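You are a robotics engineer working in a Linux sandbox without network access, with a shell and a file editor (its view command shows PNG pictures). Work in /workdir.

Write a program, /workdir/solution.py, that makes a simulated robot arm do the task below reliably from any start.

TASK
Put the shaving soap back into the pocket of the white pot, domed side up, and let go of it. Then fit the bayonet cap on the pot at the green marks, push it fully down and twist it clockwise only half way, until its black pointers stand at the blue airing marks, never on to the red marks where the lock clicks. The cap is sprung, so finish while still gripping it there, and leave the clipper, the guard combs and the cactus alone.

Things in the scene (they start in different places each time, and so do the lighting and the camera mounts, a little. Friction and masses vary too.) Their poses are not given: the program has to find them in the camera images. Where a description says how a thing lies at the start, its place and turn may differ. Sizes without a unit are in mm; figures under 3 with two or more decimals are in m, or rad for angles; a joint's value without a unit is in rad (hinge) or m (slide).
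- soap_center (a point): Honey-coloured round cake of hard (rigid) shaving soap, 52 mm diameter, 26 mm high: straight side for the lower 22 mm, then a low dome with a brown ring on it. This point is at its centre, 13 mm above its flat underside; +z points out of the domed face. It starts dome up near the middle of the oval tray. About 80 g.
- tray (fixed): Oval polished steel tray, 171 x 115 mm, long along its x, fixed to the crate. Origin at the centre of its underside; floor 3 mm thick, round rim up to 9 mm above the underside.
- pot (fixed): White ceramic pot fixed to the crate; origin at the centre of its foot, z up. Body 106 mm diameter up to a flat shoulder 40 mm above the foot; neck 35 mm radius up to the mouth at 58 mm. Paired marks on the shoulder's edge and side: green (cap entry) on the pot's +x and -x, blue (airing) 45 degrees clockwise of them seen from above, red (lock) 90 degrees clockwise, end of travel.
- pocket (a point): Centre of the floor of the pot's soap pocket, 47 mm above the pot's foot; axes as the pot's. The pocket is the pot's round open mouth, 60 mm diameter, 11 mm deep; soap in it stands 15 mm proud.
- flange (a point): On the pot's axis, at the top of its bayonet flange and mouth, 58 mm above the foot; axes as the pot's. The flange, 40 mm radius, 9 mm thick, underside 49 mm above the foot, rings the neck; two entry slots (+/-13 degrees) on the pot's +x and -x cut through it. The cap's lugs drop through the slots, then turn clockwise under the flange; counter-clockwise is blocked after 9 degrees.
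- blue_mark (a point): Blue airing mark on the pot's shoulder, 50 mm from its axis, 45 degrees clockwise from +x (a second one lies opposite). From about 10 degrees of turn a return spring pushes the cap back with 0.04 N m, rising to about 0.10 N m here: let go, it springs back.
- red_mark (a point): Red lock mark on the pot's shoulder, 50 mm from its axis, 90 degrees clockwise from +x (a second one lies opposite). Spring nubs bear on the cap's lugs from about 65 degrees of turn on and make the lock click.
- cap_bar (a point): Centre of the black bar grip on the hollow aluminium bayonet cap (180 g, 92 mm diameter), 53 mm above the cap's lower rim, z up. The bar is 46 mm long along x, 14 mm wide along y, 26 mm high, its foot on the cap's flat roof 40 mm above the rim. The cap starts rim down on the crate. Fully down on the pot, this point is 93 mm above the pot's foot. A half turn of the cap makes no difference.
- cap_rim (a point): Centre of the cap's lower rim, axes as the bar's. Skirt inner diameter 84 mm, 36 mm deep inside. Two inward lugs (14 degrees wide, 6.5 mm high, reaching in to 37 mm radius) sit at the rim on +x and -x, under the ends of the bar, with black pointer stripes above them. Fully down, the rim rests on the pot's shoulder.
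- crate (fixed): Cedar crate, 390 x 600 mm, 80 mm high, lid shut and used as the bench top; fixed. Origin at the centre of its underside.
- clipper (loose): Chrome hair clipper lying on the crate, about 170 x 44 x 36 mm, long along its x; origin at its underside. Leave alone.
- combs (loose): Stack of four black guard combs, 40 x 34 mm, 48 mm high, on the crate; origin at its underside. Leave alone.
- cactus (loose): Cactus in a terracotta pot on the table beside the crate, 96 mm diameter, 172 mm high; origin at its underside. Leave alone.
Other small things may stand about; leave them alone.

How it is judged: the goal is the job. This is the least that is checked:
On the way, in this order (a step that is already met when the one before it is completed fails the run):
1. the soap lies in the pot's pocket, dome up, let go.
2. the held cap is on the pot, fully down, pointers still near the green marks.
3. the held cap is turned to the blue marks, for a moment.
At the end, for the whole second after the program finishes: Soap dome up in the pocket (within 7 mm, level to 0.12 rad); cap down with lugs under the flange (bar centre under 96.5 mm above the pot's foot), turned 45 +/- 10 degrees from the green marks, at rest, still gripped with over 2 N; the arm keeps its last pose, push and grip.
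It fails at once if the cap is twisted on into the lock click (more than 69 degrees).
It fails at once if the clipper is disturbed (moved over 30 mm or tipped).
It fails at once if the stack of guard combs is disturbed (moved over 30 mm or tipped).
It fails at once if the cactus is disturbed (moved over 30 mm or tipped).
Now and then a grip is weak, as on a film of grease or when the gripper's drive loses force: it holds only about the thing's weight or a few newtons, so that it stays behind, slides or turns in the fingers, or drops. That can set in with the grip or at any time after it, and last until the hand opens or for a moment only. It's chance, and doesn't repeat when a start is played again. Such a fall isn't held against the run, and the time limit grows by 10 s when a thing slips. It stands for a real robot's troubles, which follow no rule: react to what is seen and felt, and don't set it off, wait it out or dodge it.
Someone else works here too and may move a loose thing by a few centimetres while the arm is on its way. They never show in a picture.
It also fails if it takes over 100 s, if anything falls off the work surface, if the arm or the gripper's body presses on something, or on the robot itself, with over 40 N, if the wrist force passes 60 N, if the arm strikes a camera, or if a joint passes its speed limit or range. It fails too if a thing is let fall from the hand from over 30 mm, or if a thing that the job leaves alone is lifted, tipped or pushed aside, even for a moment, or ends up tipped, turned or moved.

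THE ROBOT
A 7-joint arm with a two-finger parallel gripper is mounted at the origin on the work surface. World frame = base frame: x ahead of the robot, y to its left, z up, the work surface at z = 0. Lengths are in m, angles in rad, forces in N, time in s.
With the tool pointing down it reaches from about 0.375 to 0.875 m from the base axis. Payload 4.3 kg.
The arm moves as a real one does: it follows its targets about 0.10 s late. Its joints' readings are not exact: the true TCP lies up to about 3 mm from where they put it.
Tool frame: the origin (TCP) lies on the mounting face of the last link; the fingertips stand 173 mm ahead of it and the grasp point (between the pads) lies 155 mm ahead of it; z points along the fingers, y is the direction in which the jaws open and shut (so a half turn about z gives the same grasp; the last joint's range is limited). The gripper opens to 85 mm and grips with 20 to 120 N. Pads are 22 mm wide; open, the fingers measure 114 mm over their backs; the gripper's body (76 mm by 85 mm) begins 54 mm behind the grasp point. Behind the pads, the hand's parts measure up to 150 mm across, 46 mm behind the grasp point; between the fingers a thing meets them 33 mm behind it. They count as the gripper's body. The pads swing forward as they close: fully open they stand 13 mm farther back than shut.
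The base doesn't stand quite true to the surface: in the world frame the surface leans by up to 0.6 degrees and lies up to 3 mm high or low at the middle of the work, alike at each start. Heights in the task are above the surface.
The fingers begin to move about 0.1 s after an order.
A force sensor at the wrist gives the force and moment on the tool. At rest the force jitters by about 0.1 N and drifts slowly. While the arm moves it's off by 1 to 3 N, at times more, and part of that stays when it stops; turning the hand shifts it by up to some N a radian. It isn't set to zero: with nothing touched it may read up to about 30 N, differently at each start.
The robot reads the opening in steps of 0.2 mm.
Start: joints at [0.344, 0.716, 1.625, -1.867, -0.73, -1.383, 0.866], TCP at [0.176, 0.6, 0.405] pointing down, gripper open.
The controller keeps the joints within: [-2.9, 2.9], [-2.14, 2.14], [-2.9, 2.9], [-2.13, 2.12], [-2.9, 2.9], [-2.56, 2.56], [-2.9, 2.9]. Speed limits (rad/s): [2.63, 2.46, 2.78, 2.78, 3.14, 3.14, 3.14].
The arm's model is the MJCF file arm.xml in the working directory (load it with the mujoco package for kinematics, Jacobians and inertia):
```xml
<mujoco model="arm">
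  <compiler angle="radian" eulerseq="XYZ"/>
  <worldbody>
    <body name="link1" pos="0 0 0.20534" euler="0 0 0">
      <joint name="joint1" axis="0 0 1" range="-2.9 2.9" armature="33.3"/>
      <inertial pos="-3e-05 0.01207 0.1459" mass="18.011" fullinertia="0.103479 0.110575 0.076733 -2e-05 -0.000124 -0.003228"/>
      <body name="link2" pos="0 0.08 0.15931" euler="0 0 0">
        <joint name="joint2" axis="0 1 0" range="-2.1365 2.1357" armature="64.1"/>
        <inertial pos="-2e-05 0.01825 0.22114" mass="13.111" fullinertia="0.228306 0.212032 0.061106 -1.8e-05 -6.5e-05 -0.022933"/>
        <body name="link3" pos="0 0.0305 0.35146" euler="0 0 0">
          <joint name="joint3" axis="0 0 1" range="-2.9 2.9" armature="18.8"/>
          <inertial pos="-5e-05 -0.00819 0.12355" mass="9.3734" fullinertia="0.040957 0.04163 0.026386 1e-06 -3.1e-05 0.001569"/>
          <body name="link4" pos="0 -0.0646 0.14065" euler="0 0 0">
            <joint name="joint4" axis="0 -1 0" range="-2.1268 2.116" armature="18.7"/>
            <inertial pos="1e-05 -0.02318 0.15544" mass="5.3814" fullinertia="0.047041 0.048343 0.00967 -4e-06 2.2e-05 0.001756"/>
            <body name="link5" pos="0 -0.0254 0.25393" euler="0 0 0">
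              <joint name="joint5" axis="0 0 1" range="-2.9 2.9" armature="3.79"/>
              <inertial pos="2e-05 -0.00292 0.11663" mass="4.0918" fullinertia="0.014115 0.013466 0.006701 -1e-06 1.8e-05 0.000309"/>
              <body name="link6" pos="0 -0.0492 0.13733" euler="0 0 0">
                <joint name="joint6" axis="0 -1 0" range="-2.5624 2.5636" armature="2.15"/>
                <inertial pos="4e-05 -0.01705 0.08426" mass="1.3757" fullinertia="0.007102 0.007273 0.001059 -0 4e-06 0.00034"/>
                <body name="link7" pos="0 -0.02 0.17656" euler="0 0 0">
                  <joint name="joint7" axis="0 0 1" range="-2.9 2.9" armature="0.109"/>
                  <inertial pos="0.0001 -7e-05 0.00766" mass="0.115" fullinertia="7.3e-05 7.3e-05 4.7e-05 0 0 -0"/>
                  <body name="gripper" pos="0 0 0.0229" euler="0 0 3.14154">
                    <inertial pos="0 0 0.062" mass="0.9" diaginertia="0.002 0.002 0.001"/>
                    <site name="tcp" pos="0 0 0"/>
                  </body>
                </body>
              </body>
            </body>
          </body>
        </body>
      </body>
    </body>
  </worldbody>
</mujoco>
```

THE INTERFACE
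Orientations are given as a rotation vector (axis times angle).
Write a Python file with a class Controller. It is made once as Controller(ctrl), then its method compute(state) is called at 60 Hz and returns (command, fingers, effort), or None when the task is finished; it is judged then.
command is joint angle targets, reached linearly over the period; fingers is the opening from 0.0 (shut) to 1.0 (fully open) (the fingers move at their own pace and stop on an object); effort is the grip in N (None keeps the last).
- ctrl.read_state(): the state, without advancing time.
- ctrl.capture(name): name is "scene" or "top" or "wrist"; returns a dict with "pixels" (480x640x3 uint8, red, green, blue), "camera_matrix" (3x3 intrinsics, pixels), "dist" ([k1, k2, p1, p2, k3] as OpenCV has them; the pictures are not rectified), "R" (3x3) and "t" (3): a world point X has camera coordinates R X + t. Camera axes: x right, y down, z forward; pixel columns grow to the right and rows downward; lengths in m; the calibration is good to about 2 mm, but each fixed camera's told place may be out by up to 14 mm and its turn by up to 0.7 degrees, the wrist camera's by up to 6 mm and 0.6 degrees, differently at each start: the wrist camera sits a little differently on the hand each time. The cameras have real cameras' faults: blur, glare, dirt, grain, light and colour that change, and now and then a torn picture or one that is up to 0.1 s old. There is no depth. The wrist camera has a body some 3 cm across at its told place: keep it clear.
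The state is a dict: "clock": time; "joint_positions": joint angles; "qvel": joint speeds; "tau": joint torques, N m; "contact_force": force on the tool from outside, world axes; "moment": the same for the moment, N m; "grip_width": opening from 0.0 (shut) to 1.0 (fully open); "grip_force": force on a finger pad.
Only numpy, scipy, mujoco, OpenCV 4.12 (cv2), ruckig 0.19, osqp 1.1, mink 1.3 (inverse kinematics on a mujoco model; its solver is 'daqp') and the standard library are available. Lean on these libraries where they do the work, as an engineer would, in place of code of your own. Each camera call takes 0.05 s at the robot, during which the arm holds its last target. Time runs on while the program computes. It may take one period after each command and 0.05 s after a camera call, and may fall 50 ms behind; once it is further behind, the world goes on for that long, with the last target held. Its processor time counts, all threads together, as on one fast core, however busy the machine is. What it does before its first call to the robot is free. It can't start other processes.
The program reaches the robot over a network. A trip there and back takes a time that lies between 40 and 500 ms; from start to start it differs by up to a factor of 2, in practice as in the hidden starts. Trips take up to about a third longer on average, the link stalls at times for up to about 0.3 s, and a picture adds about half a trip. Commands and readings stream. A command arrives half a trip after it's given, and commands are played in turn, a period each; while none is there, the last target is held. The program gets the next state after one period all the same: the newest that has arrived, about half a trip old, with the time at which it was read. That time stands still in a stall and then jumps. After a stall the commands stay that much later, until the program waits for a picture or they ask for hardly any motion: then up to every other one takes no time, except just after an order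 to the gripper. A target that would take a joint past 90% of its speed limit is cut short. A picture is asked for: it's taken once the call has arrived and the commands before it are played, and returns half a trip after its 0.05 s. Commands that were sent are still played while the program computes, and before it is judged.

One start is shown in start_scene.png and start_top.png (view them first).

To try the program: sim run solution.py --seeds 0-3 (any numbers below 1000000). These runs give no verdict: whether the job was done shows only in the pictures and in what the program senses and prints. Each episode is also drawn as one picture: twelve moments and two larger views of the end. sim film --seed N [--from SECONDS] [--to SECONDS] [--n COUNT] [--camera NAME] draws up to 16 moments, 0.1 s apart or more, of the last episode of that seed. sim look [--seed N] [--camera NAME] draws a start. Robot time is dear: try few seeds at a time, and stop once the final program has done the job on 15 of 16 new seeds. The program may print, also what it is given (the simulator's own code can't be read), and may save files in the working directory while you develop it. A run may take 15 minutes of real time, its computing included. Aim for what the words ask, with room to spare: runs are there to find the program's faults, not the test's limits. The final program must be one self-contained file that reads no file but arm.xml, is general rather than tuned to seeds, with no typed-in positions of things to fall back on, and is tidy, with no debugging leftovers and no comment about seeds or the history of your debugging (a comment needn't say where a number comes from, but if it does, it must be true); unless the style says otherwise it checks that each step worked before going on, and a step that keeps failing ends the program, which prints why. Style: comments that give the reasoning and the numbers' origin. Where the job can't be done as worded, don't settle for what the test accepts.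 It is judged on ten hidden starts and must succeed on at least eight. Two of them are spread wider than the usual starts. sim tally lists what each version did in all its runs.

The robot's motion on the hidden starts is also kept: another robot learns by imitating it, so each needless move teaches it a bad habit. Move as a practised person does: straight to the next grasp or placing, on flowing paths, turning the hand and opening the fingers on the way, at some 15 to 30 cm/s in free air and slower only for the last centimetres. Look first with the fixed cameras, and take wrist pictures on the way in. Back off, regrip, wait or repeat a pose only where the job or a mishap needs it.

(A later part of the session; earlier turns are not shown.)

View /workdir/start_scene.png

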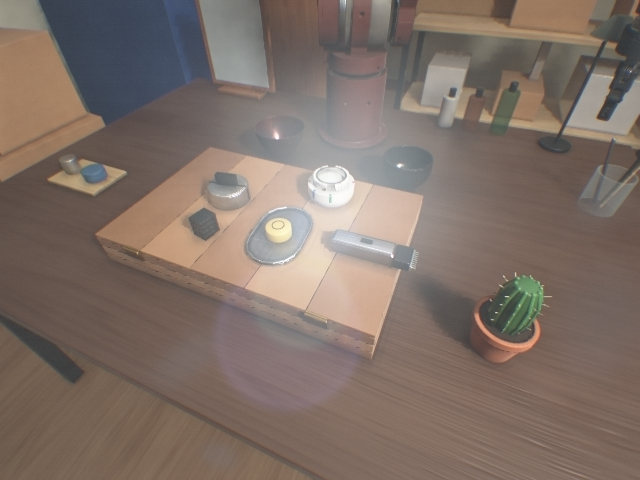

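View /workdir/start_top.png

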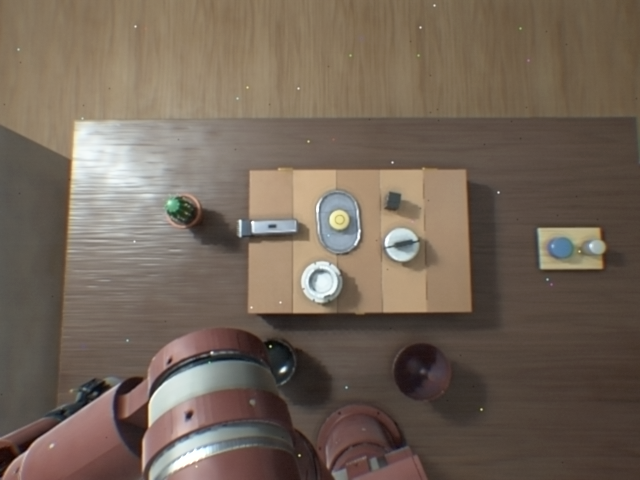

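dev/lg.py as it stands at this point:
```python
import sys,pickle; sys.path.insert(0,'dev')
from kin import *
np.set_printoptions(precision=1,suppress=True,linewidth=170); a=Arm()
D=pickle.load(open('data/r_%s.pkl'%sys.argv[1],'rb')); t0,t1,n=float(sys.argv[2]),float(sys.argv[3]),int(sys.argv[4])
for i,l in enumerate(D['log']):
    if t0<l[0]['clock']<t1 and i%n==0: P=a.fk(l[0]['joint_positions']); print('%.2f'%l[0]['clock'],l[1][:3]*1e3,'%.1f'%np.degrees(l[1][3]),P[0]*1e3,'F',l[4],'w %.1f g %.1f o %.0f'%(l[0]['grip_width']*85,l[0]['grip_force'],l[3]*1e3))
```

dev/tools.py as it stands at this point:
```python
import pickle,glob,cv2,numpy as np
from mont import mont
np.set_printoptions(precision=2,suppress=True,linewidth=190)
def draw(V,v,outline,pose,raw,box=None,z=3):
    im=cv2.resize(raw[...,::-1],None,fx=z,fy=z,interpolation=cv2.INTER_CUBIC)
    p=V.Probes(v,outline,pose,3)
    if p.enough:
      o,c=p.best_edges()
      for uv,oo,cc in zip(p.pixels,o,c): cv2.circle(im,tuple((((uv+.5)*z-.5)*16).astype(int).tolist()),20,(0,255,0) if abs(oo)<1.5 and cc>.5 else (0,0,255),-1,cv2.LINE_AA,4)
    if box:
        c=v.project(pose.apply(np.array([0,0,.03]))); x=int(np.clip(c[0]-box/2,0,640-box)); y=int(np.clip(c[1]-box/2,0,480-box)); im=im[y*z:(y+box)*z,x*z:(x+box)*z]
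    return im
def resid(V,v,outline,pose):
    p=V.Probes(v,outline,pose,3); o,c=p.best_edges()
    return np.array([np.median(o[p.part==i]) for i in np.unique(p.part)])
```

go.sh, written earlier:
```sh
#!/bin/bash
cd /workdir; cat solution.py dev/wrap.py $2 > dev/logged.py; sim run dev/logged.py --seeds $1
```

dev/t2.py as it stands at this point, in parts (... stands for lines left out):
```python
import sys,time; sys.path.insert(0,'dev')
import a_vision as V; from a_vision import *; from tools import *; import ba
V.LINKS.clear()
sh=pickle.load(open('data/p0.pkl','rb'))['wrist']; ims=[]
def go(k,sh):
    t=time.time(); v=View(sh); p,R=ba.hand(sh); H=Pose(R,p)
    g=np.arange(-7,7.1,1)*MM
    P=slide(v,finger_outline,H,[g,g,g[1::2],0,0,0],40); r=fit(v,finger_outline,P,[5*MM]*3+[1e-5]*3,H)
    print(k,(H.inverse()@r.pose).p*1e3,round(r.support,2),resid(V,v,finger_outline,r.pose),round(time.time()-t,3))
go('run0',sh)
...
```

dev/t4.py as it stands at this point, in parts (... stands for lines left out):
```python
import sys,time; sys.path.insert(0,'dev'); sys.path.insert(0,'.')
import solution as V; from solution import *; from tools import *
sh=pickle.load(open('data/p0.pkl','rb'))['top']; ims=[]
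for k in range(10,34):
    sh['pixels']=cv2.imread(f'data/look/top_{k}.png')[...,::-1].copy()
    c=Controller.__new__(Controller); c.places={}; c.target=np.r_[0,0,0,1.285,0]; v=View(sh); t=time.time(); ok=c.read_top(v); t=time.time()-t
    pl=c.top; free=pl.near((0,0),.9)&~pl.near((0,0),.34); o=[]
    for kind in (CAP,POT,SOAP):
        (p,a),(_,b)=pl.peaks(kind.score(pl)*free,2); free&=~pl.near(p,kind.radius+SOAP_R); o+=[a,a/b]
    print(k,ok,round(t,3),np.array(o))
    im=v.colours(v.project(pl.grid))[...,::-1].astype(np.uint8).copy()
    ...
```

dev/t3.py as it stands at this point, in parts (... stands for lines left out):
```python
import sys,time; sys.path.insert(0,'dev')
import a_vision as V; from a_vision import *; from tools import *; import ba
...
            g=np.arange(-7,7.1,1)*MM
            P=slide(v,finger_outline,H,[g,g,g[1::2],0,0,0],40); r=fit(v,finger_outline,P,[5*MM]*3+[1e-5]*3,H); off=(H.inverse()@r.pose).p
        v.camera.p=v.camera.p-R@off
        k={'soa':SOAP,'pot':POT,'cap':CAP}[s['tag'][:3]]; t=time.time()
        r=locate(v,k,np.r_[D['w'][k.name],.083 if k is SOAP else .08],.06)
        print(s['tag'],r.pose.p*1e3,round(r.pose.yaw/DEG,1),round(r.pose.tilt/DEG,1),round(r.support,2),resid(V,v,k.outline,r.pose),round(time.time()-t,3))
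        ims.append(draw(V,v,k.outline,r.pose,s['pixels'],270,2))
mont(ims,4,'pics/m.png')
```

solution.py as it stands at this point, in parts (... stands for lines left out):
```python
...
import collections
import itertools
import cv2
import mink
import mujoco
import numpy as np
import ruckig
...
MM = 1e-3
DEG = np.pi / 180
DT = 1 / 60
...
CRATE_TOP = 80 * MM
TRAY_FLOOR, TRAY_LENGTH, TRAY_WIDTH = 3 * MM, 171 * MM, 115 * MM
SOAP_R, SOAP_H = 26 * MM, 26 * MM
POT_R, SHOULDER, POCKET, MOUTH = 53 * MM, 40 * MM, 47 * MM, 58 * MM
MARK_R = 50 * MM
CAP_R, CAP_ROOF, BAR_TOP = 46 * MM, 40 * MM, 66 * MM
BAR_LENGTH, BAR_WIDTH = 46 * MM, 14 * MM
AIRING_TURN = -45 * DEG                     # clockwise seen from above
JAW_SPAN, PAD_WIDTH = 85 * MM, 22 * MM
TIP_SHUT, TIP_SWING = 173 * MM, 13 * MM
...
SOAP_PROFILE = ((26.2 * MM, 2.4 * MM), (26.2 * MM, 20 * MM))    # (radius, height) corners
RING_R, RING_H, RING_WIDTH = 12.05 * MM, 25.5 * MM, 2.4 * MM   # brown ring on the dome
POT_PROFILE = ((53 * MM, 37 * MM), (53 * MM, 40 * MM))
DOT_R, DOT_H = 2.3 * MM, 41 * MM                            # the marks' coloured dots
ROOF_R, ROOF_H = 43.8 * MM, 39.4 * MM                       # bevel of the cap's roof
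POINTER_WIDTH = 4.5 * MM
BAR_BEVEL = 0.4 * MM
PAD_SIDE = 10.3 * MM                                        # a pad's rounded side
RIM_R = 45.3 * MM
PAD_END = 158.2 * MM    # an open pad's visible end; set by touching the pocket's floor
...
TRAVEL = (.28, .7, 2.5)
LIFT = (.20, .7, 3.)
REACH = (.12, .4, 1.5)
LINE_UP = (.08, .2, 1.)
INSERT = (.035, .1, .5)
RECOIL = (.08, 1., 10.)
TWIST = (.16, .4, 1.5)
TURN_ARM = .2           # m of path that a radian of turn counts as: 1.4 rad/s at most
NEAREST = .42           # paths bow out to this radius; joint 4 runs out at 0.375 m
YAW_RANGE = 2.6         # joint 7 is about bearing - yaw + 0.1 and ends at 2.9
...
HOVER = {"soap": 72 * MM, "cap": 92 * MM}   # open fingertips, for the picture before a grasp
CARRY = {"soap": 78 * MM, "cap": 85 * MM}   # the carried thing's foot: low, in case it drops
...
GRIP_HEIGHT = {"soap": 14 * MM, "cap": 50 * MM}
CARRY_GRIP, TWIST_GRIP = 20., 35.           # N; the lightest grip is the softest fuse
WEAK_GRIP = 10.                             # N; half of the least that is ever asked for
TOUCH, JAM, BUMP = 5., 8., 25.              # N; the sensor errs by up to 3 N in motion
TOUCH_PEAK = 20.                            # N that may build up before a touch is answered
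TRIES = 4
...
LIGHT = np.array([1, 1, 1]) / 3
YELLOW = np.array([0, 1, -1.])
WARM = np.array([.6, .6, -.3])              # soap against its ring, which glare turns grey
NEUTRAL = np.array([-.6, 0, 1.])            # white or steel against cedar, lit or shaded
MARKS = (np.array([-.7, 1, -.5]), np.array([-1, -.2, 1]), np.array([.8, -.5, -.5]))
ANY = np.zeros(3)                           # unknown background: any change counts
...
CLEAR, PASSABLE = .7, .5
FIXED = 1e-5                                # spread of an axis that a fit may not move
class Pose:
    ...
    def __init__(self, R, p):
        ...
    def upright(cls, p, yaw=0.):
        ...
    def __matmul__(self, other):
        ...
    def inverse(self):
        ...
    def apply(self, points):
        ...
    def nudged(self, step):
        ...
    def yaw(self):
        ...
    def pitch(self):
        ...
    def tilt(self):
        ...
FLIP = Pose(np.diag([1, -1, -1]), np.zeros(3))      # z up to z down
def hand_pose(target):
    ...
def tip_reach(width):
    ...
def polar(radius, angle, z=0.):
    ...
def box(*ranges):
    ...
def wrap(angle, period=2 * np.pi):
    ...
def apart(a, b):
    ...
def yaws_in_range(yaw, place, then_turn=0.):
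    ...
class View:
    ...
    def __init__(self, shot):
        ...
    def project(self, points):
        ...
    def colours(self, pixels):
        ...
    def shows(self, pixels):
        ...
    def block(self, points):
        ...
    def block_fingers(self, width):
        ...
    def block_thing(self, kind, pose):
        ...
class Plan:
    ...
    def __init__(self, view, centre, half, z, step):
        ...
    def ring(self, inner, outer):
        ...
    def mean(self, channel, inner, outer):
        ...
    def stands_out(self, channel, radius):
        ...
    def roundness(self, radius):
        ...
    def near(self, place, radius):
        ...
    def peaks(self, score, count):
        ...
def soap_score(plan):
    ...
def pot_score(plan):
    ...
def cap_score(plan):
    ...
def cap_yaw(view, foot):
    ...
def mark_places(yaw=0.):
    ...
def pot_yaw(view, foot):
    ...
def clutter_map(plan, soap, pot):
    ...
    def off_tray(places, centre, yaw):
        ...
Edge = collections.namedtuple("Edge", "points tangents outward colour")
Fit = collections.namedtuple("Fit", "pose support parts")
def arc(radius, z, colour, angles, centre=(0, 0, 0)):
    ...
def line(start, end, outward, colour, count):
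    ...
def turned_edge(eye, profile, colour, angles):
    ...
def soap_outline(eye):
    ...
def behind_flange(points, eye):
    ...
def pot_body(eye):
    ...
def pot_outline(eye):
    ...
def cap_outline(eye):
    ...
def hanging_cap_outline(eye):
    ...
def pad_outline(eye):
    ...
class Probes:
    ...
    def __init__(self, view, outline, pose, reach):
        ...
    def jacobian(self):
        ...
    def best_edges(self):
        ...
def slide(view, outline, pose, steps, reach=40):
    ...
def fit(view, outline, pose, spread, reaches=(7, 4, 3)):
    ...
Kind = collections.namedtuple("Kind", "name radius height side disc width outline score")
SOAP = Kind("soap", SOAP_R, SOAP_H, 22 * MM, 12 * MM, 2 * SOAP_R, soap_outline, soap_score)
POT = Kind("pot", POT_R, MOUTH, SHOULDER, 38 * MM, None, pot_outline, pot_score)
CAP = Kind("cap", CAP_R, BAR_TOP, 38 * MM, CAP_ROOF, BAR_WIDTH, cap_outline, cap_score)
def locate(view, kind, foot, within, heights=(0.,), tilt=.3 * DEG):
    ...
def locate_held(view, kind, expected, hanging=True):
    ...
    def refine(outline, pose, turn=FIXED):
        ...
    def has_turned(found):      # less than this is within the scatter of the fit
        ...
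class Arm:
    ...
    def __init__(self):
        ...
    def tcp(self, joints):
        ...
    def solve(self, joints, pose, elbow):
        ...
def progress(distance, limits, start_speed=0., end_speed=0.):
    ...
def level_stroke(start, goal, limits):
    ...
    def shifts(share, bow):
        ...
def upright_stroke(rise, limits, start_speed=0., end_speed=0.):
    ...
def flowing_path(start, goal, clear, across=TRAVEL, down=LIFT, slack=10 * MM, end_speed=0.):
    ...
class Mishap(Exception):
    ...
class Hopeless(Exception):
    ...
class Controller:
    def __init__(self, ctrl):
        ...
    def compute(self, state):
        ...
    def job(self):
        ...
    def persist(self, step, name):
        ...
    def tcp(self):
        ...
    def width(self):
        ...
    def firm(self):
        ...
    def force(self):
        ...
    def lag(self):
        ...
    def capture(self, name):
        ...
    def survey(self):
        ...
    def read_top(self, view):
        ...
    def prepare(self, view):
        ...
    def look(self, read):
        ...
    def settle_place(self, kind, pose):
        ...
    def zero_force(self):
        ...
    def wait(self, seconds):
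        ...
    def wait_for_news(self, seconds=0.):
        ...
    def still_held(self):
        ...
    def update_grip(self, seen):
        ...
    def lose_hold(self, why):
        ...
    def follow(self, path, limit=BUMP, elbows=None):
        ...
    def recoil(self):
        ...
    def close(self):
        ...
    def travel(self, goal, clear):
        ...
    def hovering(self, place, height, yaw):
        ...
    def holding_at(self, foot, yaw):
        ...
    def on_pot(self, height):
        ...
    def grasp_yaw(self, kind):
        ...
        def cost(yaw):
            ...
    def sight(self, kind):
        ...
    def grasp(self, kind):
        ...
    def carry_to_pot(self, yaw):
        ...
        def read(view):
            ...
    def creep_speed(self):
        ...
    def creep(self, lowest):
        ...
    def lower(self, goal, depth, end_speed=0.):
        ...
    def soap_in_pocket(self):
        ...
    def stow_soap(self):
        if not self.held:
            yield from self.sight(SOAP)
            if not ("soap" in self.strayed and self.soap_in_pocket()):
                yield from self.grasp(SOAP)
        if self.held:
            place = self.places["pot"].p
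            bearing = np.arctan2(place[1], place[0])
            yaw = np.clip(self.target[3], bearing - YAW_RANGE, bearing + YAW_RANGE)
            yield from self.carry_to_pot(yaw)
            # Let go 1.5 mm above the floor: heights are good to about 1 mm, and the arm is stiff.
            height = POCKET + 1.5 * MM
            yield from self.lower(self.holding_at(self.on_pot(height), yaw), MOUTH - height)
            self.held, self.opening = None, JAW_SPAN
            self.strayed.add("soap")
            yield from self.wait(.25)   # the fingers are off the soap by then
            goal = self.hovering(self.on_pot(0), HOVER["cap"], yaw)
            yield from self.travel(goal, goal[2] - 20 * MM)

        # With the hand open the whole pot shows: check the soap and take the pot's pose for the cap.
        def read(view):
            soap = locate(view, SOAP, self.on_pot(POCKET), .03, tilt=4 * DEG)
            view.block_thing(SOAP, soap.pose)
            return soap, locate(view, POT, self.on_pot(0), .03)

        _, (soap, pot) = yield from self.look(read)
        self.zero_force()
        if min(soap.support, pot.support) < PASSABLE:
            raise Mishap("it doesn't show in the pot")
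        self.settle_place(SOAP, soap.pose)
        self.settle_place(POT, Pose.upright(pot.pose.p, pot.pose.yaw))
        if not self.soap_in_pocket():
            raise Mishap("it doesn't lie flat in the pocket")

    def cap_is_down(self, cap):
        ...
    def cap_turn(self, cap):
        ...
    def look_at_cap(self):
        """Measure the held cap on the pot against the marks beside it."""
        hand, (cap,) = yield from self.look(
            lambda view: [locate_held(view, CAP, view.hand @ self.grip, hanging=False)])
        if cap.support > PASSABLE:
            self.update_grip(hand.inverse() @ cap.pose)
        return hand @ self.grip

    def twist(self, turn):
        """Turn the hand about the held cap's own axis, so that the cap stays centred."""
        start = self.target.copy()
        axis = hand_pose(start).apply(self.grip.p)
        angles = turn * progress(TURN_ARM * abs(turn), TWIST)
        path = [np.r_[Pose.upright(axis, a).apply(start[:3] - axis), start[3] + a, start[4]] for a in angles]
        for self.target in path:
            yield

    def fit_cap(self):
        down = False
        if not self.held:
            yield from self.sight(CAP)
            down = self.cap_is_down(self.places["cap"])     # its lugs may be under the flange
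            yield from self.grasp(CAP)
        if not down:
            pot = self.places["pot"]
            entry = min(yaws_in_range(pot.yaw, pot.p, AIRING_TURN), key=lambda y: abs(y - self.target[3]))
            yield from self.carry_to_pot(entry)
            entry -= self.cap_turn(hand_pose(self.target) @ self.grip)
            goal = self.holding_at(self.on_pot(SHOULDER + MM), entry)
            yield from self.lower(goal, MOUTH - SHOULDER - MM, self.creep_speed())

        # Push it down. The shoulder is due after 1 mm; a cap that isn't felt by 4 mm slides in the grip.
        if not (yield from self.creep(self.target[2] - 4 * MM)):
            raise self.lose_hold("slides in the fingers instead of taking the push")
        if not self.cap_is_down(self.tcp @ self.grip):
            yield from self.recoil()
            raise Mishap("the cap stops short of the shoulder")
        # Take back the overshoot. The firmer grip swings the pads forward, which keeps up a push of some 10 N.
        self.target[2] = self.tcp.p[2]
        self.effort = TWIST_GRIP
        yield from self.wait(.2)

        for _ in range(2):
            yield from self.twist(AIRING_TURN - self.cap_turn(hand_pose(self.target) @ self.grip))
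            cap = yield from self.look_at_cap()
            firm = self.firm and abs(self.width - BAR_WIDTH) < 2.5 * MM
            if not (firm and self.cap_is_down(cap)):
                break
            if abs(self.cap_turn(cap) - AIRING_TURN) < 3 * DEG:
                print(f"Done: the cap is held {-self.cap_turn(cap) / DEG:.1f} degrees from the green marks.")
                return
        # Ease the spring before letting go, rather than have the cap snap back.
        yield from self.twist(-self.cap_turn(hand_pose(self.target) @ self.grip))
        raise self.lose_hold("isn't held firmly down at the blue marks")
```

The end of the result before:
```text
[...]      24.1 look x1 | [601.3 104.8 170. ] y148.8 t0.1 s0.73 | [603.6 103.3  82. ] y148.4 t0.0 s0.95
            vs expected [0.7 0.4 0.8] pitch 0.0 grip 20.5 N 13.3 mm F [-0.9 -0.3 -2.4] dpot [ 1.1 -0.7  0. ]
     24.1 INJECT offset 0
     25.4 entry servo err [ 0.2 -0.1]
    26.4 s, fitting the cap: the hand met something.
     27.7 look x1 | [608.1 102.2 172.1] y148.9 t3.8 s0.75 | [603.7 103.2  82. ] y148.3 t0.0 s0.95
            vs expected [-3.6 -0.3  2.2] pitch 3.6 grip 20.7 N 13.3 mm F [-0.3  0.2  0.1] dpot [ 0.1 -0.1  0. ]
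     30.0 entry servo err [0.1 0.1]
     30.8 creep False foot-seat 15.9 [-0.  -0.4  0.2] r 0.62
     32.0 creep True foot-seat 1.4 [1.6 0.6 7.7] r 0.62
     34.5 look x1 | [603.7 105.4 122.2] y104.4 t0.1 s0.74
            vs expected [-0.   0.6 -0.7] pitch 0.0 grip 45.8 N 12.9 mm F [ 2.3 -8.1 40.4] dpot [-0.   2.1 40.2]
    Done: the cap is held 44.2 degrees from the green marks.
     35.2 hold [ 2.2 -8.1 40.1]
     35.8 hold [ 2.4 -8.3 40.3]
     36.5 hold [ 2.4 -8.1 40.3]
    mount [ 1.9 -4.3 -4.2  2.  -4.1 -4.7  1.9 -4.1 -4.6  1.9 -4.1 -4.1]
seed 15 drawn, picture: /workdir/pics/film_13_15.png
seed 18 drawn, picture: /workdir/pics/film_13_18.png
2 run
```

```bash
cd /workdir; python dev/lg.py 212044 31.6 35 8; echo; python dev/lg.py 227027 35.6 39 8; python - <<'E'
import pickle,numpy as np
for id in (212044,227027):
    L=pickle.load(open(f'/workdir/data/r_{id}.pkl','rb'))['log']; t=np.array([l[0]['clock'] for l in L]); F=np.array([np.linalg.norm(l[4]) for l in L])
    print([(round(float(a),0),round(float(F[(t>=a)&(t<a+1)].max()))) for a in range(1,int(t[-1])) if ((t>=a)&(t<a+1)).any() and F[(t>=a)&(t<a+1)].max()>6])
E
```

```text
31.69 [612.6  97.4 343.3] 147.8 [612.6  97.1 349.7] F [-0.2 -0.6  0.2] w 13.3 g 20.7 o 0
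31.83 [612.6  97.4 343. ] 147.8 [612.5  97.1 345.6] F [0.4 0.1 0.6] w 13.3 g 20.7 o 0
31.96 [612.6  97.4 342.7] 147.8 [612.6  97.1 343.6] F [0.9 0.2 4.4] w 13.3 g 21.1 o 0
32.10 [612.6  97.4 343.5] 147.8 [612.7  97.1 343.4] F [-1.1 -0.2  6.4] w 13.3 g 21.3 o 0
32.23 [612.6  97.4 343.5] 147.7 [612.8  97.2 343.4] F [-0.6 -1.3  7.3] w 13.3 g 21.4 o 0
32.35 [612.6  97.4 343.5] 147.2 [612.8  97.2 343.3] F [ 1.4 -1.3 12.9] w 12.9 g 41.1 o 0
32.50 [612.4  97.  343.5] 145.1 [612.8  97.2 343.3] F [ 1.3 -1.5 13. ] w 12.9 g 41.1 o 0
32.62 [611.9  96.4 343.5] 141.1 [612.8  97.2 343.3] F [ 1.4 -1.5 12.9] w 12.9 g 41.1 o 0
32.77 [611.2  95.7 343.5] 135.5 [612.8  97.2 343.3] F [ 0.9 -2.1 11.3] w 12.9 g 40.9 o 0
32.90 [610.4  94.9 343.5] 129.4 [612.7  97.5 343. ] F [-0.9 -2.6 51.1] w 12.9 g 46.5 o 0
33.02 [609.4  94.3 343.5] 123.3 [612.6  97.9 343.1] F [ 0.4 -2.6 47.4] w 12.9 g 45.9 o 0
33.17 [608.5  93.7 343.5] 117.2 [611.7  98.5 343. ] F [ 1.  -4.8 45.2] w 12.9 g 45.8 o 0
33.30 [607.5  93.3 343.5] 111.3 [610.8  97.8 343.1] F [ 2.9 -6.1 43.4] w 12.9 g 45.6 o 0
33.42 [606.6  93.  343.5] 106.6 [610.1  97.2 343.1] F [ 3.3 -5.3 42.6] w 12.9 g 45.5 o 0
33.54 [606.1  92.9 343.5] 103.9 [609.1  96.6 342.9] F [ 3.1 -6.5 45.5] w 12.9 g 46.3 o 0
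33.69 [605.9  92.8 343.5] 102.9 [608.  96. 343.] F [ 3.2 -7.6 40.4] w 12.9 g 45.7 o 0
33.82 [605.9  92.8 343.5] 102.8 [607.1  95.7 343. ] F [ 3.4 -7.3 38.6] w 12.9 g 45.4 o 0
33.94 [605.9  92.8 343.5] 102.8 [606.6  95.6 342.9] F [ 3.2 -7.9 38.3] w 12.9 g 45.4 o 0
34.51 [605.9  92.8 343.5] 102.8 [606.4  95.6 342.9] F [ 2.5 -7.9 40.2] w 12.9 g 45.8 o 0
34.67 [605.9  92.8 343.5] 102.8 [606.4  95.6 342.9] F [ 2.3 -8.1 40.2] w 12.9 g 45.8 o 0
34.80 [605.9  92.8 343.5] 102.8 [606.4  95.6 342.9] F [ 2.5 -8.  40.3] w 12.9 g 45.8 o 0
34.93 [605.9  92.8 343.5] 102.8 [606.4  95.6 342.9] F [ 2.4 -8.3 40.1] w 12.9 g 45.8 o 0

35.69 [555.8  59.5 344.9] -29.3 [555.7  59.2 345.5] F [-0.1  0.3  1.7] w 13.3 g 21.1 o 0
35.83 [555.8  59.5 344.7] -29.3 [555.8  59.2 345.5] F [-0.2  0.   2.5] w 13.3 g 21.2 o 0
35.95 [555.8  59.5 344.5] -29.3 [555.9  59.2 345.4] F [-0.1 -1.3  4.9] w 13.3 g 21.5 o 0
36.10 [555.8  59.5 345.3] -29.3 [556.   59.2 345.2] F [ 0.4 -2.   8.8] w 13.3 g 22.0 o 0
36.23 [555.8  59.5 345.3] -29.3 [556.   59.2 345.2] F [-0.9 -2.4 14.9] w 13.3 g 22.8 o 0
36.34 [555.8  59.5 345.3] -29.9 [556.   59.2 345.2] F [-2.9 -1.4 24.7] w 13.1 g 38.1 o 0
36.50 [555.8  59.5 345.3] -31.9 [556.   59.2 345.2] F [-3.1 -1.3 25.7] w 13.1 g 38.2 o 0
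36.62 [555.8  59.5 345.3] -36.0 [556.   59.2 345.2] F [-3.  -1.3 25.7] w 13.1 g 38.2 o 0
36.75 [555.8  59.6 345.3] -41.5 [556.   59.2 345.2] F [-3.1 -1.6 25.5] w 13.1 g 38.2 o 0
36.88 [555.8  59.6 345.3] -47.6 [556.   59.2 345.2] F [ 0.6 -0.1 23.3] w 13.1 g 38.0 o 0
37.03 [555.8  59.6 345.3] -53.7 [556.   59.2 345.2] F [ 0.5 -0.  23.6] w 13.1 g 38.0 o 0
37.16 [555.8  59.7 345.3] -59.8 [556.   59.2 345.2] F [ 1.   1.  23.2] w 13.1 g 38.0 o 0
37.30 [555.8  59.7 345.3] -65.7 [556.   59.2 345.2] F [ 2.   1.  23.1] w 13.1 g 38.0 o 0
37.42 [555.8  59.8 345.3] -70.4 [556.   59.3 345.2] F [ 2.   1.  22.4] w 13.1 g 38.0 o 0
37.56 [555.8  59.8 345.3] -73.2 [556.1  59.3 345.2] F [ 2.3  0.7 22.8] w 13.1 g 38.1 o 0
37.70 [555.8  59.8 345.3] -74.2 [556.1  59.2 345.2] F [ 2.9  0.5 22.3] w 13.1 g 38.1 o 0
37.83 [555.8  59.8 345.3] -74.3 [556.1  59.2 345.2] F [ 2.7  0.3 23. ] w 13.1 g 38.1 o 0
37.97 [555.8  59.8 345.3] -74.3 [556.1  59.2 345.2] F [ 2.6  0.5 22. ] w 13.1 g 38.1 o 0
38.58 [555.8  59.8 345.3] -74.3 [556.1  59.2 345.2] F [ 3.5  0.4 22.2] w 13.1 g 38.2 o 0
38.73 [555.8  59.8 345.3] -74.3 [556.1  59.2 345.2] F [ 3.7  0.3 22.4] w 13.1 g 38.2 o 0
38.85 [555.8  59.8 345.3] -74.3 [556.1  59.2 345.2] F [ 3.4  0.5 22.6] w 13.1 g 38.2 o 0
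38.98 [555.8  59.8 345.3] -74.3 [556.1  59.2 345.2] F [ 3.5  0.4 22.2] w 13.1 g 38.2 o 0
[(6.0, 22), (10.0, 29), (11.0, 23), (16.0, 52), (17.0, 52), (21.0, 9), (25.0, 14), (26.0, 10), (31.0, 8), (32.0, 53), (33.0, 49), (34.0, 41), (35.0, 41)]
[(6.0, 22), (10.0, 57), (11.0, 53), (23.0, 11), (24.0, 11), (27.0, 18), (28.0, 7), (35.0, 6), (36.0, 27), (37.0, 24), (38.0, 23), (39.0, 23)]
```

```bash
cd /workdir; python - <<'E'
s=open('solution.py').read()
def rep(a,b):
    global s
    assert a in s,a
    s=s.replace(a,b)
def between(a,b,new):
    global s
    i=s.index(a); j=s.index(b,i); s=s[:i]+new+s[j:]
rep("20., 35. ","20., 30. ")
between("    def twist(","    def fit_cap",'''    def twist_to(self, turn):
        """Bring the held cap to this turn from the green marks.

        Only joint 7 moves: the big joints stick and slip, which makes the push jump.
        """
        start, change = self.target[3], turn - self.cap_turn(hand_pose(self.target) @ self.grip)
        for share in progress(TURN_ARM * abs(change), TWIST):
            self.target[3] = start + share * change
            yield

''')
rep("self.twist(AIRING_TURN - self.cap_turn(hand_pose(self.target) @ self.grip))","self.twist_to(AIRING_TURN)")
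rep("self.twist(-self.cap_turn(hand_pose(self.target) @ self.grip))","self.twist_to(0.)")
rep('''        # Take back the overshoot. The firmer grip swings the pads forward, which keeps up a push of some 10 N.
        self.target[2] = self.tcp.p[2]
''','''        self.target[2] = self.tcp.p[2]      # take back what was sent after the touch
        if np.hypot(*self.grip.p[:2]) > 1.8 * MM or self.grip.tilt > 1.5 * DEG:
            raise self.lose_hold("is down, but sits too far off the hand's axis to be twisted")
        # The firmer grip also swings the pads forward, which adds some 7 N to the push.
''')
rep('''            height = POCKET + 1.5 * MM
            yield from self.lower(self.holding_at(self.on_pot(height), yaw), MOUTH - height)
''','''            goal = self.holding_at(self.on_pot(POCKET + 1.5 * MM), yaw)
            # If the soap has slid up in the grip, the fingertips would reach the mouth first.
            tips = hand_pose(goal).apply(box((-PAD_WIDTH / 2, PAD_WIDTH / 2), [0], [tip_reach(SOAP.width)]))
            short = max(0., self.on_pot(MOUTH + 2.5 * MM)[2] - tips[:, 2].min())
            goal[2] += short
            yield from self.lower(goal, max(MM, MOUTH - POCKET - 1.5 * MM - short))
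''')
open('solution.py','w').write(s)
E
cat > dev/inj_drop.py <<'E'
_L=Controller
class Controller(_L):
    done=set(); n=0
    def compute(s,st):
        r=super().compute(st)
        if r is None: return r
        if s.held and s.held.name not in s.done and s.opening==0:
            foot=hand_pose(s.target).apply(s.grip.p); d=apart(foot,s.places['pot'].p)
            trig={0:foot[2]>s.crate+.012,1:foot[2]>s.crate+.07 and d<.13,2:foot[2]>s.crate+.07 and d<.006}[s.id%3]
            if trig: s.done=s.done|{s.held.name}; s.n=12; s.w=s.held.width+.004; s.say('INJECT drop',s.id%3)
        if s.n>0: s.n-=1; return r[0],s.w/JAW_SPAN,r[2]
        return r
E
python -c "print([i%3 for i in (203925,234055,198037,227027,212044,263067)])"; dev/go.sh 14,16,18 dev/inj_drop.py
```

```text
[0, 1, 1, 2, 1, 0]
seed 14: ran (37.62 s, 0.09 s of it while the program computed)
  peaks (forces smoothed over 0.04 s; joint_speed as a share of its limit): {'wrist_N': 19.33, 'joint_speed': 0.34}
  printed:
      1.0 lag 0.49 {'cap': array([560., 250.]), 'pot': array([ 617.5, -187.5]), 'soap': array([510. ,  67.5])} capyaw 20
    id 203925
      4.8 look x1 | [508.5  56.4  87. ] y-0.0 t0.1 s0.91
      6.6 INJECT drop 0
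    7.6 s, putting the soap in the pocket: the soap slipped out of the fingers.
      9.6 look x1 | [497.6  54.2  85.5] y-0.0 t1.3 s0.94
     14.3 look x1 | [ 615.6 -196.7  163.6] y73.7 t0.0 s0.81 | [ 614.8 -202.5   82.1] y24.5 t0.1 s0.87
            vs expected [1.4 0.1 1.3] pitch -0.0 grip 21.0 N 50.6 mm F [-0.1  0.9 -1.3] dpot [-1.2 -3.9  2.1]
     15.6 entry servo err [ 0.2 -0.7]
     17.5 look x1 | [ 612.9 -204.7  125.9] y-0.0 t1.9 s0.87 | [ 614.9 -202.5   82. ] y24.5 t0.2 s0.87
     20.5 look x1 | [559.7 238.7  82.9] y18.0 t0.1 s0.81
     22.3 INJECT drop 0
    23.4 s, fitting the cap: the cap slipped out of the fingers.
     25.3 look x1 | [552.2 237.7  83.5] y17.5 t0.5 s0.90
     30.7 look x1 | [ 614.  -202.   162.5] y24.5 t0.1 s0.84 | [ 615.4 -202.    82. ] y24.2 t0.0 s0.97
            vs expected [-0.5  0.2 -6.5] pitch -0.0 grip 22.7 N 13.1 mm F [-0.3 -0.1 -2.1] dpot [0.5 0.5 0. ]
     32.0 entry servo err [ 0.4 -0.2]
     33.6 creep True foot-seat 0.2 [ 0.  -1.2  5.3] r 0.65
     36.1 look x1 | [ 616.2 -201.8  122.2] y-20.5 t0.3 s0.92
            vs expected [0.5 0.4 0.2] pitch -0.0 grip 30.9 N 12.9 mm F [-0.7 -2.5 17.9] dpot [ 0.8  0.2 40.2]
    Done: the cap is held 44.7 degrees from the green marks.
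    mount [-1.8  2.4 -1.7 -1.7  2.5 -1.4 -1.8  2.5 -1.5 -1.8  2.5 -1.6 -1.7  2.5 -1.7 -2.   2.5 -1.4]
seed 16: ran (41.95 s, 0.15 s of it while the program computed)
  peaks (forces smoothed over 0.04 s; joint_speed as a share of its limit): {'wrist_N': 26.64, 'joint_speed': 0.6}; upsets: ['cap was moved 20 mm at 4.3 s']
  printed:
      0.9 lag 0.45 {'cap': array([ 510., -245.]), 'pot': array([460. , 137.5]), 'soap': array([585. , -17.5])} capyaw 124
    id 234055
      5.1 look x1 | [595.1 -10.8  85.6] y-0.0 t0.0 s0.97
      7.7 INJECT drop 1
    8.7 s, putting the soap in the pocket: the soap slipped out of the fingers.
     10.3 look x1 | [504.6  67.9  84.3] y0.0 t0.6 s0.95
     14.4 look x1 | [470.  144.8 159.6] y103.7 t0.0 s0.81 | [467.  145.7  83. ] y169.0 t0.1 s0.98
            vs expected [-0.   0.2 -1.2] pitch -0.0 grip 21.0 N 50.4 mm F [ 0.5  0.2 -0.9] dpot [-3.1  1.5  3. ]
     15.7 entry servo err [ 0.1 -0.1]
     17.5 look x1 | [466.5 143.8 128.4] y-0.0 t0.7 s0.88 | [467.  145.7  82.9] y169.0 t0.2 s0.98
     20.3 look x1 | [ 538.  -239.9   84.3] y123.3 t0.1 s0.85
     23.8 INJECT drop 1
    24.9 s, fitting the cap: the cap slipped out of the fingers.
     26.6 look x1 | [482.6  33.   89.4] y18.2 t5.2 s0.90
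     31.4 look x2 | [467.3 144.6 167. ] y-11.4 t0.0 s0.75 | [466.6 146.3  82.9] y168.8 t0.0 s0.96
            vs expected [ 0.4 -0.7 -0.7] pitch 0.0 grip 19.4 N 13.8 mm F [-0.2 -0.3 -1.5] dpot [-0.4  0.6  0. ]
     32.8 entry servo err [0.2 0.4]
     33.6 creep True foot-seat 1.9 [ 0.3 -0.9  6.2] r 0.50
    33.6 s, fitting the cap: the cap is down, but sits too far off the hand's axis to be twisted.
    35.0 s, fitting the cap: the hand met something.
     36.3 look x1 | [466.8 146.6 124.7] y168.4 t1.0 s0.93
     37.9 creep True foot-seat 1.3 [ 0.6 -0.2 12.9] r 0.49
     40.5 look x1 | [467.2 146.2 123.6] y-56.3 t1.1 s0.98
            vs expected [ 0.3  0.1 -0.6] pitch 0.0 grip 32.2 N 13.1 mm F [ 3.2  2.2 13.8] dpot [ 0.6 -0.1 40.7]
    Done: the cap is held 45.0 degrees from the green marks.
    mount [-2.  -0.  -3.5 -2.1  0.1 -3.8 -2.2  0.1 -3.6 -1.9  0.1 -4.  -2.   0.1 -2.8 -2.4 -0.  -3.1 -2.4 -0.1 -3.1]
seed 18: ran (28.99 s, 0.46 s of it while the program computed)
  peaks (forces smoothed over 0.04 s; joint_speed as a share of its limit): {'wrist_N': 37.45, 'joint_speed': 0.45}; upsets: ['cap was moved 35 mm at 3.7 s']
  printed:
      0.9 lag 0.43 {'cap': array([575., 215.]), 'pot': array([562.5,  67.5]), 'soap': array([567.5, -92.5])} capyaw 36
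    id 227027
      5.3 look x1 | [ 563.4 -103.    84.8] y-0.0 t0.0 s0.92
      8.3 INJECT drop 2
     10.6 look x3 | [560.   62.1 148.6] y73.6 t0.0 s0.36 | [556.2  59.2  82.3] y150.5 t0.1 s0.89
            vs expected [  5.3   0.2 -11.3] pitch 0.0 grip 0.0 N 0.0 mm F [-0.3  0.1  0.5] dpot [-2.2  2.3  2.3]
    10.6 s, putting the soap in the pocket: the soap slipped out of the fingers.
     12.0 look x1 | [558.4  60.6 127.6] y-0.0 t3.1 s0.84
     12.7 look x1 | [558.3  60.4 127.3] y-0.0 t3.1 s0.82 | [556.6  59.1  82.6] y150.5 t0.1 s0.93
     14.8 look x1 | [598.9 223.2  82.4] y33.7 t0.0 s0.87
     18.1 INJECT drop 2
     20.4 look x3 | [556.4  58.1 166.1] y-29.7 t0.0 s0.15 | [556.3  59.5  82.6] y150.5 t0.0 s0.93
            vs expected [ 0.4 -1.1 -0.8] pitch 0.0 grip 0.0 N 0.0 mm F [1.4 0.1 0.3] dpot [-0.4  0.3  0. ]
    20.4 s, fitting the cap: the cap slipped out of the fingers.
     21.8 look x1 | [558.2  59.9 123.1] y153.4 t1.4 s0.88
     24.9 creep True foot-seat -0.6 [1.1 1.6 9. ] r 0.56
     27.5 look x1 | [557.8  58.7 121.4] y-73.7 t1.2 s0.95
            vs expected [ 0.3 -0.1 -0.5] pitch 0.0 grip 32.2 N 13.3 mm F [-1.8 -1.5 32.9] dpot [ 1.2 -0.4 38.8]
    Done: the cap is held 44.5 degrees from the green marks.
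    mount [-2.6  1.9 -4.3 -2.3  2.  -4.3 -2.4  2.  -4.2 -2.4  2.  -4.2 -2.3  1.9 -4.2 -2.4  1.9 -4.1]
seed 14 drawn, picture: /workdir/pics/film_16_14.png
seed 16 drawn, picture: /workdir/pics/film_16_16.png
seed 18 drawn, picture: /workdir/pics/film_16_18.png
3 run
```

```bash
cd /workdir; python dev/lg.py 203925 25.3 30 9; echo; python dev/lg.py 234055 33.3 35.2 6
```

View /workdir/pics/film_16_16.png

```text
25.32 [559.7 238.8 392.9] 19.7 [559.5 239.4 392.6] F [-0.1  0.1  0.1] w 85.0 g 0.0 o 34
25.47 [556.  238.1 390.4] 18.6 [559.5 239.4 392.6] F [-0.3 -0.2 -0.1] w 85.0 g 0.0 o 34
25.61 [552.2 237.4 381. ] 17.6 [559.6 239.3 392.6] F [-0.   0.2 -0.4] w 85.0 g 0.0 o 34
25.77 [552.  237.4 364.9] 17.5 [559.7 238.9 392.6] F [-0.2  0.2 -0.1] w 75.0 g 0.0 o 34
25.93 [552.  237.4 347. ] 17.5 [558.3 238.2 391.5] F [0.1 0.2 0.2] w 53.8 g 0.0 o 34
26.07 [552.  237.4 329.2] 17.5 [553.7 235.7 384.1] F [-0.5 -0.3  0.4] w 34.3 g 0.0 o 34
26.23 [552.  237.4 314.6] 17.5 [552.4 235.3 369.6] F [0.3 0.3 0.6] w 33.9 g 0.0 o 34
26.38 [552.  237.4 307.6] 17.5 [552.7 236.7 348.5] F [ 0.3 -0.2  0.2] w 33.9 g 0.0 o 34
26.52 [552.  237.4 306.4] 17.5 [551.9 237.1 328.5] F [-0.5  0.4 -0. ] w 33.9 g 0.0 o 34
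26.68 [552.  237.4 306.4] 17.5 [551.7 237.2 314.1] F [ 0.1  0.  -0.6] w 33.9 g 0.0 o 0
26.82 [552.  237.4 306.4] 17.5 [551.8 237.2 306.9] F [-0.6 -0.2 -0.5] w 33.9 g 0.0 o 0
26.98 [552.  237.4 306.4] 17.5 [552.1 237.4 306.2] F [-0.6 -0.2  0.1] w 33.9 g 0.0 o 0
27.12 [552.  237.4 306.4] 17.5 [552.1 237.4 306.2] F [-0.5 -0.1 -0.1] w 19.4 g 0.0 o 0
27.27 [552.  237.4 306.4] 17.5 [552.1 237.4 306.3] F [-1.   0.2 13.6] w 13.3 g 22.6 o 0
27.40 [552.  237.4 310.4] 17.5 [552.1 237.4 306.3] F [-1.1  0.1 13.4] w 13.3 g 22.6 o 0
27.57 [552.  237.4 326.5] 17.5 [552.1 237.4 306.3] F [-1.1  0.4 13.5] w 13.3 g 22.6 o 0
27.72 [552.  237.2 351.7] 17.5 [552.1 237.4 306.3] F [-1.3  0.2 13.2] w 13.3 g 22.6 o 0
27.83 [552.6 233.2 375.9] 17.6 [552.1 237.4 306.6] F [-0.6  0.  -2.6] w 13.3 g 20.6 o 0
28.02 [554.9 217.3 389.4] 17.8 [548.7 235.6 320.6] F [-0.4 -1.  -3.6] w 13.3 g 20.5 o 0
28.18 [559.4 186.6 391.9] 18.3 [550.8 236.7 350.1] F [ 0.1  0.7 -2.3] w 13.3 g 20.6 o 0
28.32 [565.2 146.9 391.9] 18.9 [550.9 236.2 375.7] F [-0.8  0.9 -1.2] w 13.3 g 20.6 o 0
28.46 [571.2 105.3 391.9] 19.6 [552.8 226.3 389.7] F [-1.4  0.4 -2.2] w 13.3 g 20.6 o 0
28.62 [577.2  63.7 391.9] 20.3 [560.8 194.8 394.6] F [ 0.2  0.3 -2.2] w 13.3 g 20.6 o 0
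28.77 [583.3  22.2 391.9] 20.9 [564.6 156.1 393.4] F [-0.7  0.8 -2.1] w 13.3 g 20.6 o 0
28.91 [589.3 -19.4 391.9] 21.6 [570.1 115.8 393.1] F [-0.2 -0.1 -1.7] w 13.3 g 20.6 o 0
29.07 [595.3 -61.  391.9] 22.3 [576.8  69.3 393.4] F [-1.1 -0.  -1.9] w 13.3 g 20.6 o 0
29.22 [ 601.4 -102.5  391.9] 22.9 [580.5  29.8 393.2] F [ 0.4 -0.4 -2. ] w 13.3 g 20.6 o 0
29.38 [ 607.3 -143.2  391.9] 23.6 [586.5 -13.9 393.3] F [-0.5  0.4 -3.5] w 13.3 g 20.6 o 0
29.48 [ 612.1 -176.5  391.9] 24.1 [591.2 -43.8 393.4] F [-0.  -0.4 -1.4] w 13.3 g 20.6 o 0
29.67 [ 614.9 -195.7  391.9] 24.4 [598.5 -94.4 393.1] F [ 0.2  1.  -2. ] w 13.3 g 20.6 o 0
29.82 [ 615.8 -201.7  391.9] 24.5 [ 604.8 -137.6  393. ] F [ 0.4  0.2 -2.7] w 13.3 g 20.6 o 0
29.97 [ 615.8 -202.1  391.9] 24.5 [ 609.8 -170.3  392.8] F [-0.1 -1.1 -1.6] w 13.3 g 20.4 o 0

33.36 [475.7 144.8 346.7] -11.0 [475.7 145.1 351.4] F [ 0.3 -0.1 -0.1] w 13.6 g 20.3 o 0
33.48 [475.7 144.8 346.6] -11.0 [475.7 145.1 349.2] F [ 0.1  0.2 -0.4] w 13.6 g 20.3 o 0
33.58 [475.7 144.8 347.7] -11.0 [475.7 145.1 347.7] F [ 0.3 -0.9  6.2] w 13.3 g 19.7 o 85
33.67 [475.7 144.8 348.5] -11.0 [475.8 145.1 347. ] F [-2.4 -2.7 25.9] w 13.3 g 22.2 o 85
33.77 [475.7 144.8 352.8] -11.0 [475.8 145.1 347. ] F [-2.5 -2.3 28.3] w 13.3 g 22.5 o 85
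33.86 [474.9 145.  361.7] -11.0 [475.8 145.1 347. ] F [-2.7 -2.7 28.2] w 13.3 g 22.5 o 85
33.96 [472.1 145.5 372.8] -11.0 [475.8 145.1 347. ] F [-2.6 -2.8 27.9] w 13.3 g 22.5 o 85
34.08 [471.4 145.6 376.5] -11.0 [475.7 145.2 346.9] F [ 0.  -0.1  1.6] w 23.0 g 0.0 o 85
34.18 [474.8 145.2 376.5] -11.0 [475.3 145.1 347.5] F [0.7 0.1 1.1] w 37.7 g 0.0 o 85
34.28 [475.8 145.1 376.5] -11.0 [472.5 144.  352.5] F [-0.3  0.5  0.7] w 52.6 g 0.0 o 85
34.37 [475.8 145.1 376.5] -11.0 [471.7 144.1 362.2] F [0.1 0.3 1.1] w 64.8 g 0.0 o 85
34.48 [475.8 145.1 376.5] -11.0 [471.9 145.2 378.4] F [ 0.5 -0.5  2.5] w 80.4 g 0.0 o 85
34.58 [475.8 145.1 376.5] -11.0 [472.  145.7 381.8] F [-0.3  0.   1.8] w 85.0 g 0.0 o 85
34.67 [475.8 145.1 376.5] -11.0 [474.1 146.6 379.7] F [ 0.3 -0.   1.9] w 85.0 g 0.0 o 85
34.77 [475.8 145.1 376.5] -11.0 [475.7 147.2 376.4] F [0.3 0.4 1.4] w 85.0 g 0.0 o 85
34.88 [475.8 145.1 376.5] -11.0 [475.9 146.8 375.1] F [-0.2  0.2  1.5] w 85.0 g 0.0 o 85
34.90 [475.8 145.1 376.5] -11.0 [475.9 146.7 375.1] F [-0.1  0.5  1.8] w 85.0 g 0.0 o 85
35.08 [475.7 145.1 376.7] -11.0 [476.2 145.7 375.1] F [-0.2 -0.3  1.5] w 85.0 g 0.0 o 85
35.17 [473.9 145.4 378.8] -11.0 [476.3 145.5 375.3] F [0.2 0.3 1.7] w 85.0 g 0.0 o 85
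```

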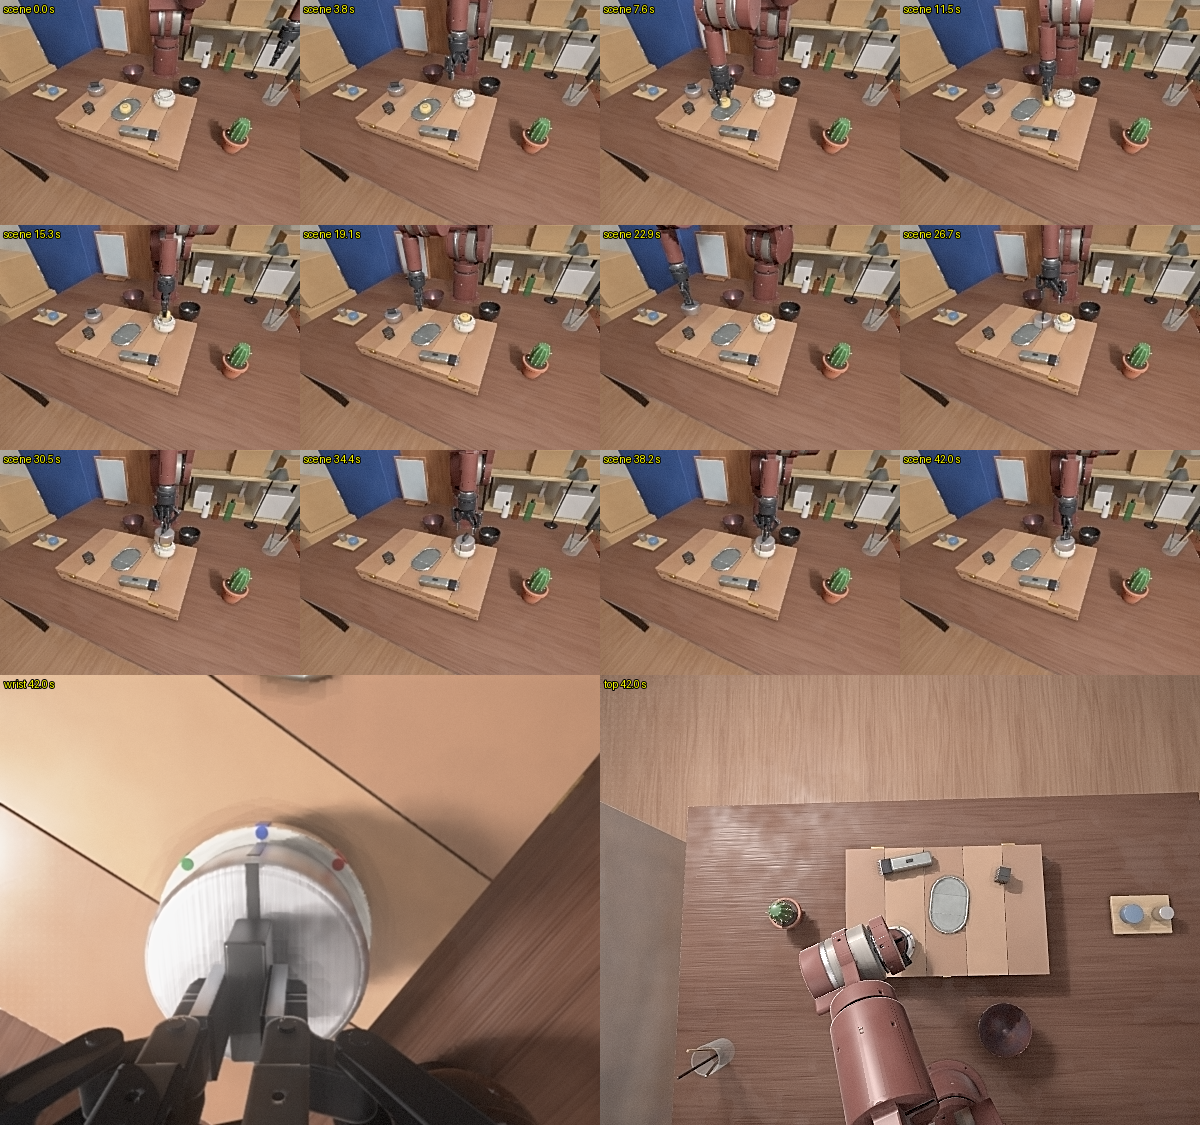

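```bash
cd /workdir; for s in $(seq 34 65); do p=$(sim look --seed $s --camera top | awk '{print $2}'); mv $p data/look/top_$s.png; done
cat > dev/t8.py <<'E'
import sys,time; sys.path.insert(0,'dev'); sys.path.insert(0,'.')
import solution as V; from solution import *; from tools import *
sh=pickle.load(open('data/p0.pkl','rb'))['top']; rows=[]
for k in range(10,66):
    sh['pixels']=cv2.imread(f'data/look/top_{k}.png')[...,::-1].copy(); v=View(sh)
    pl=Plan(v,(.58,0.),(.32,.5),.12,.0025); free=pl.near((0,0),.9)&~pl.near((0,0),.34); o=[]
    im=v.colours(v.project(pl.grid))[...,::-1].astype(np.uint8).copy(); px=lambda p:(int((p[1]+.5)/.0025),int((p[0]-.26)/.0025))
    for kind,c in ((CAP,(255,0,0)),(POT,(0,255,0)),(SOAP,(0,0,255))):
        (p,a),(q,b)=pl.peaks(kind.score(pl)*free,2); free&=~pl.near(p,kind.radius+SOAP_R); o+=[a/b]
        cv2.circle(im,px(p),int(kind.radius/.0025)+3,c,2); cv2.drawMarker(im,px(q),c)
    cv2.putText(im,'%d %.1f %.1f %.1f'%(k,*o),(3,15),0,.5,(255,255,255)); rows.append((min(o),im,o))
rows.sort(key=lambda r:r[0]); print(np.min([r[2] for r in rows],0)); mont([r[1] for r in rows[:12]],4,'pics/m.png')
E
python dev/t8.py
```

View /workdir/pics/m.png

```text
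[1.19 1.11 1.  ]
```

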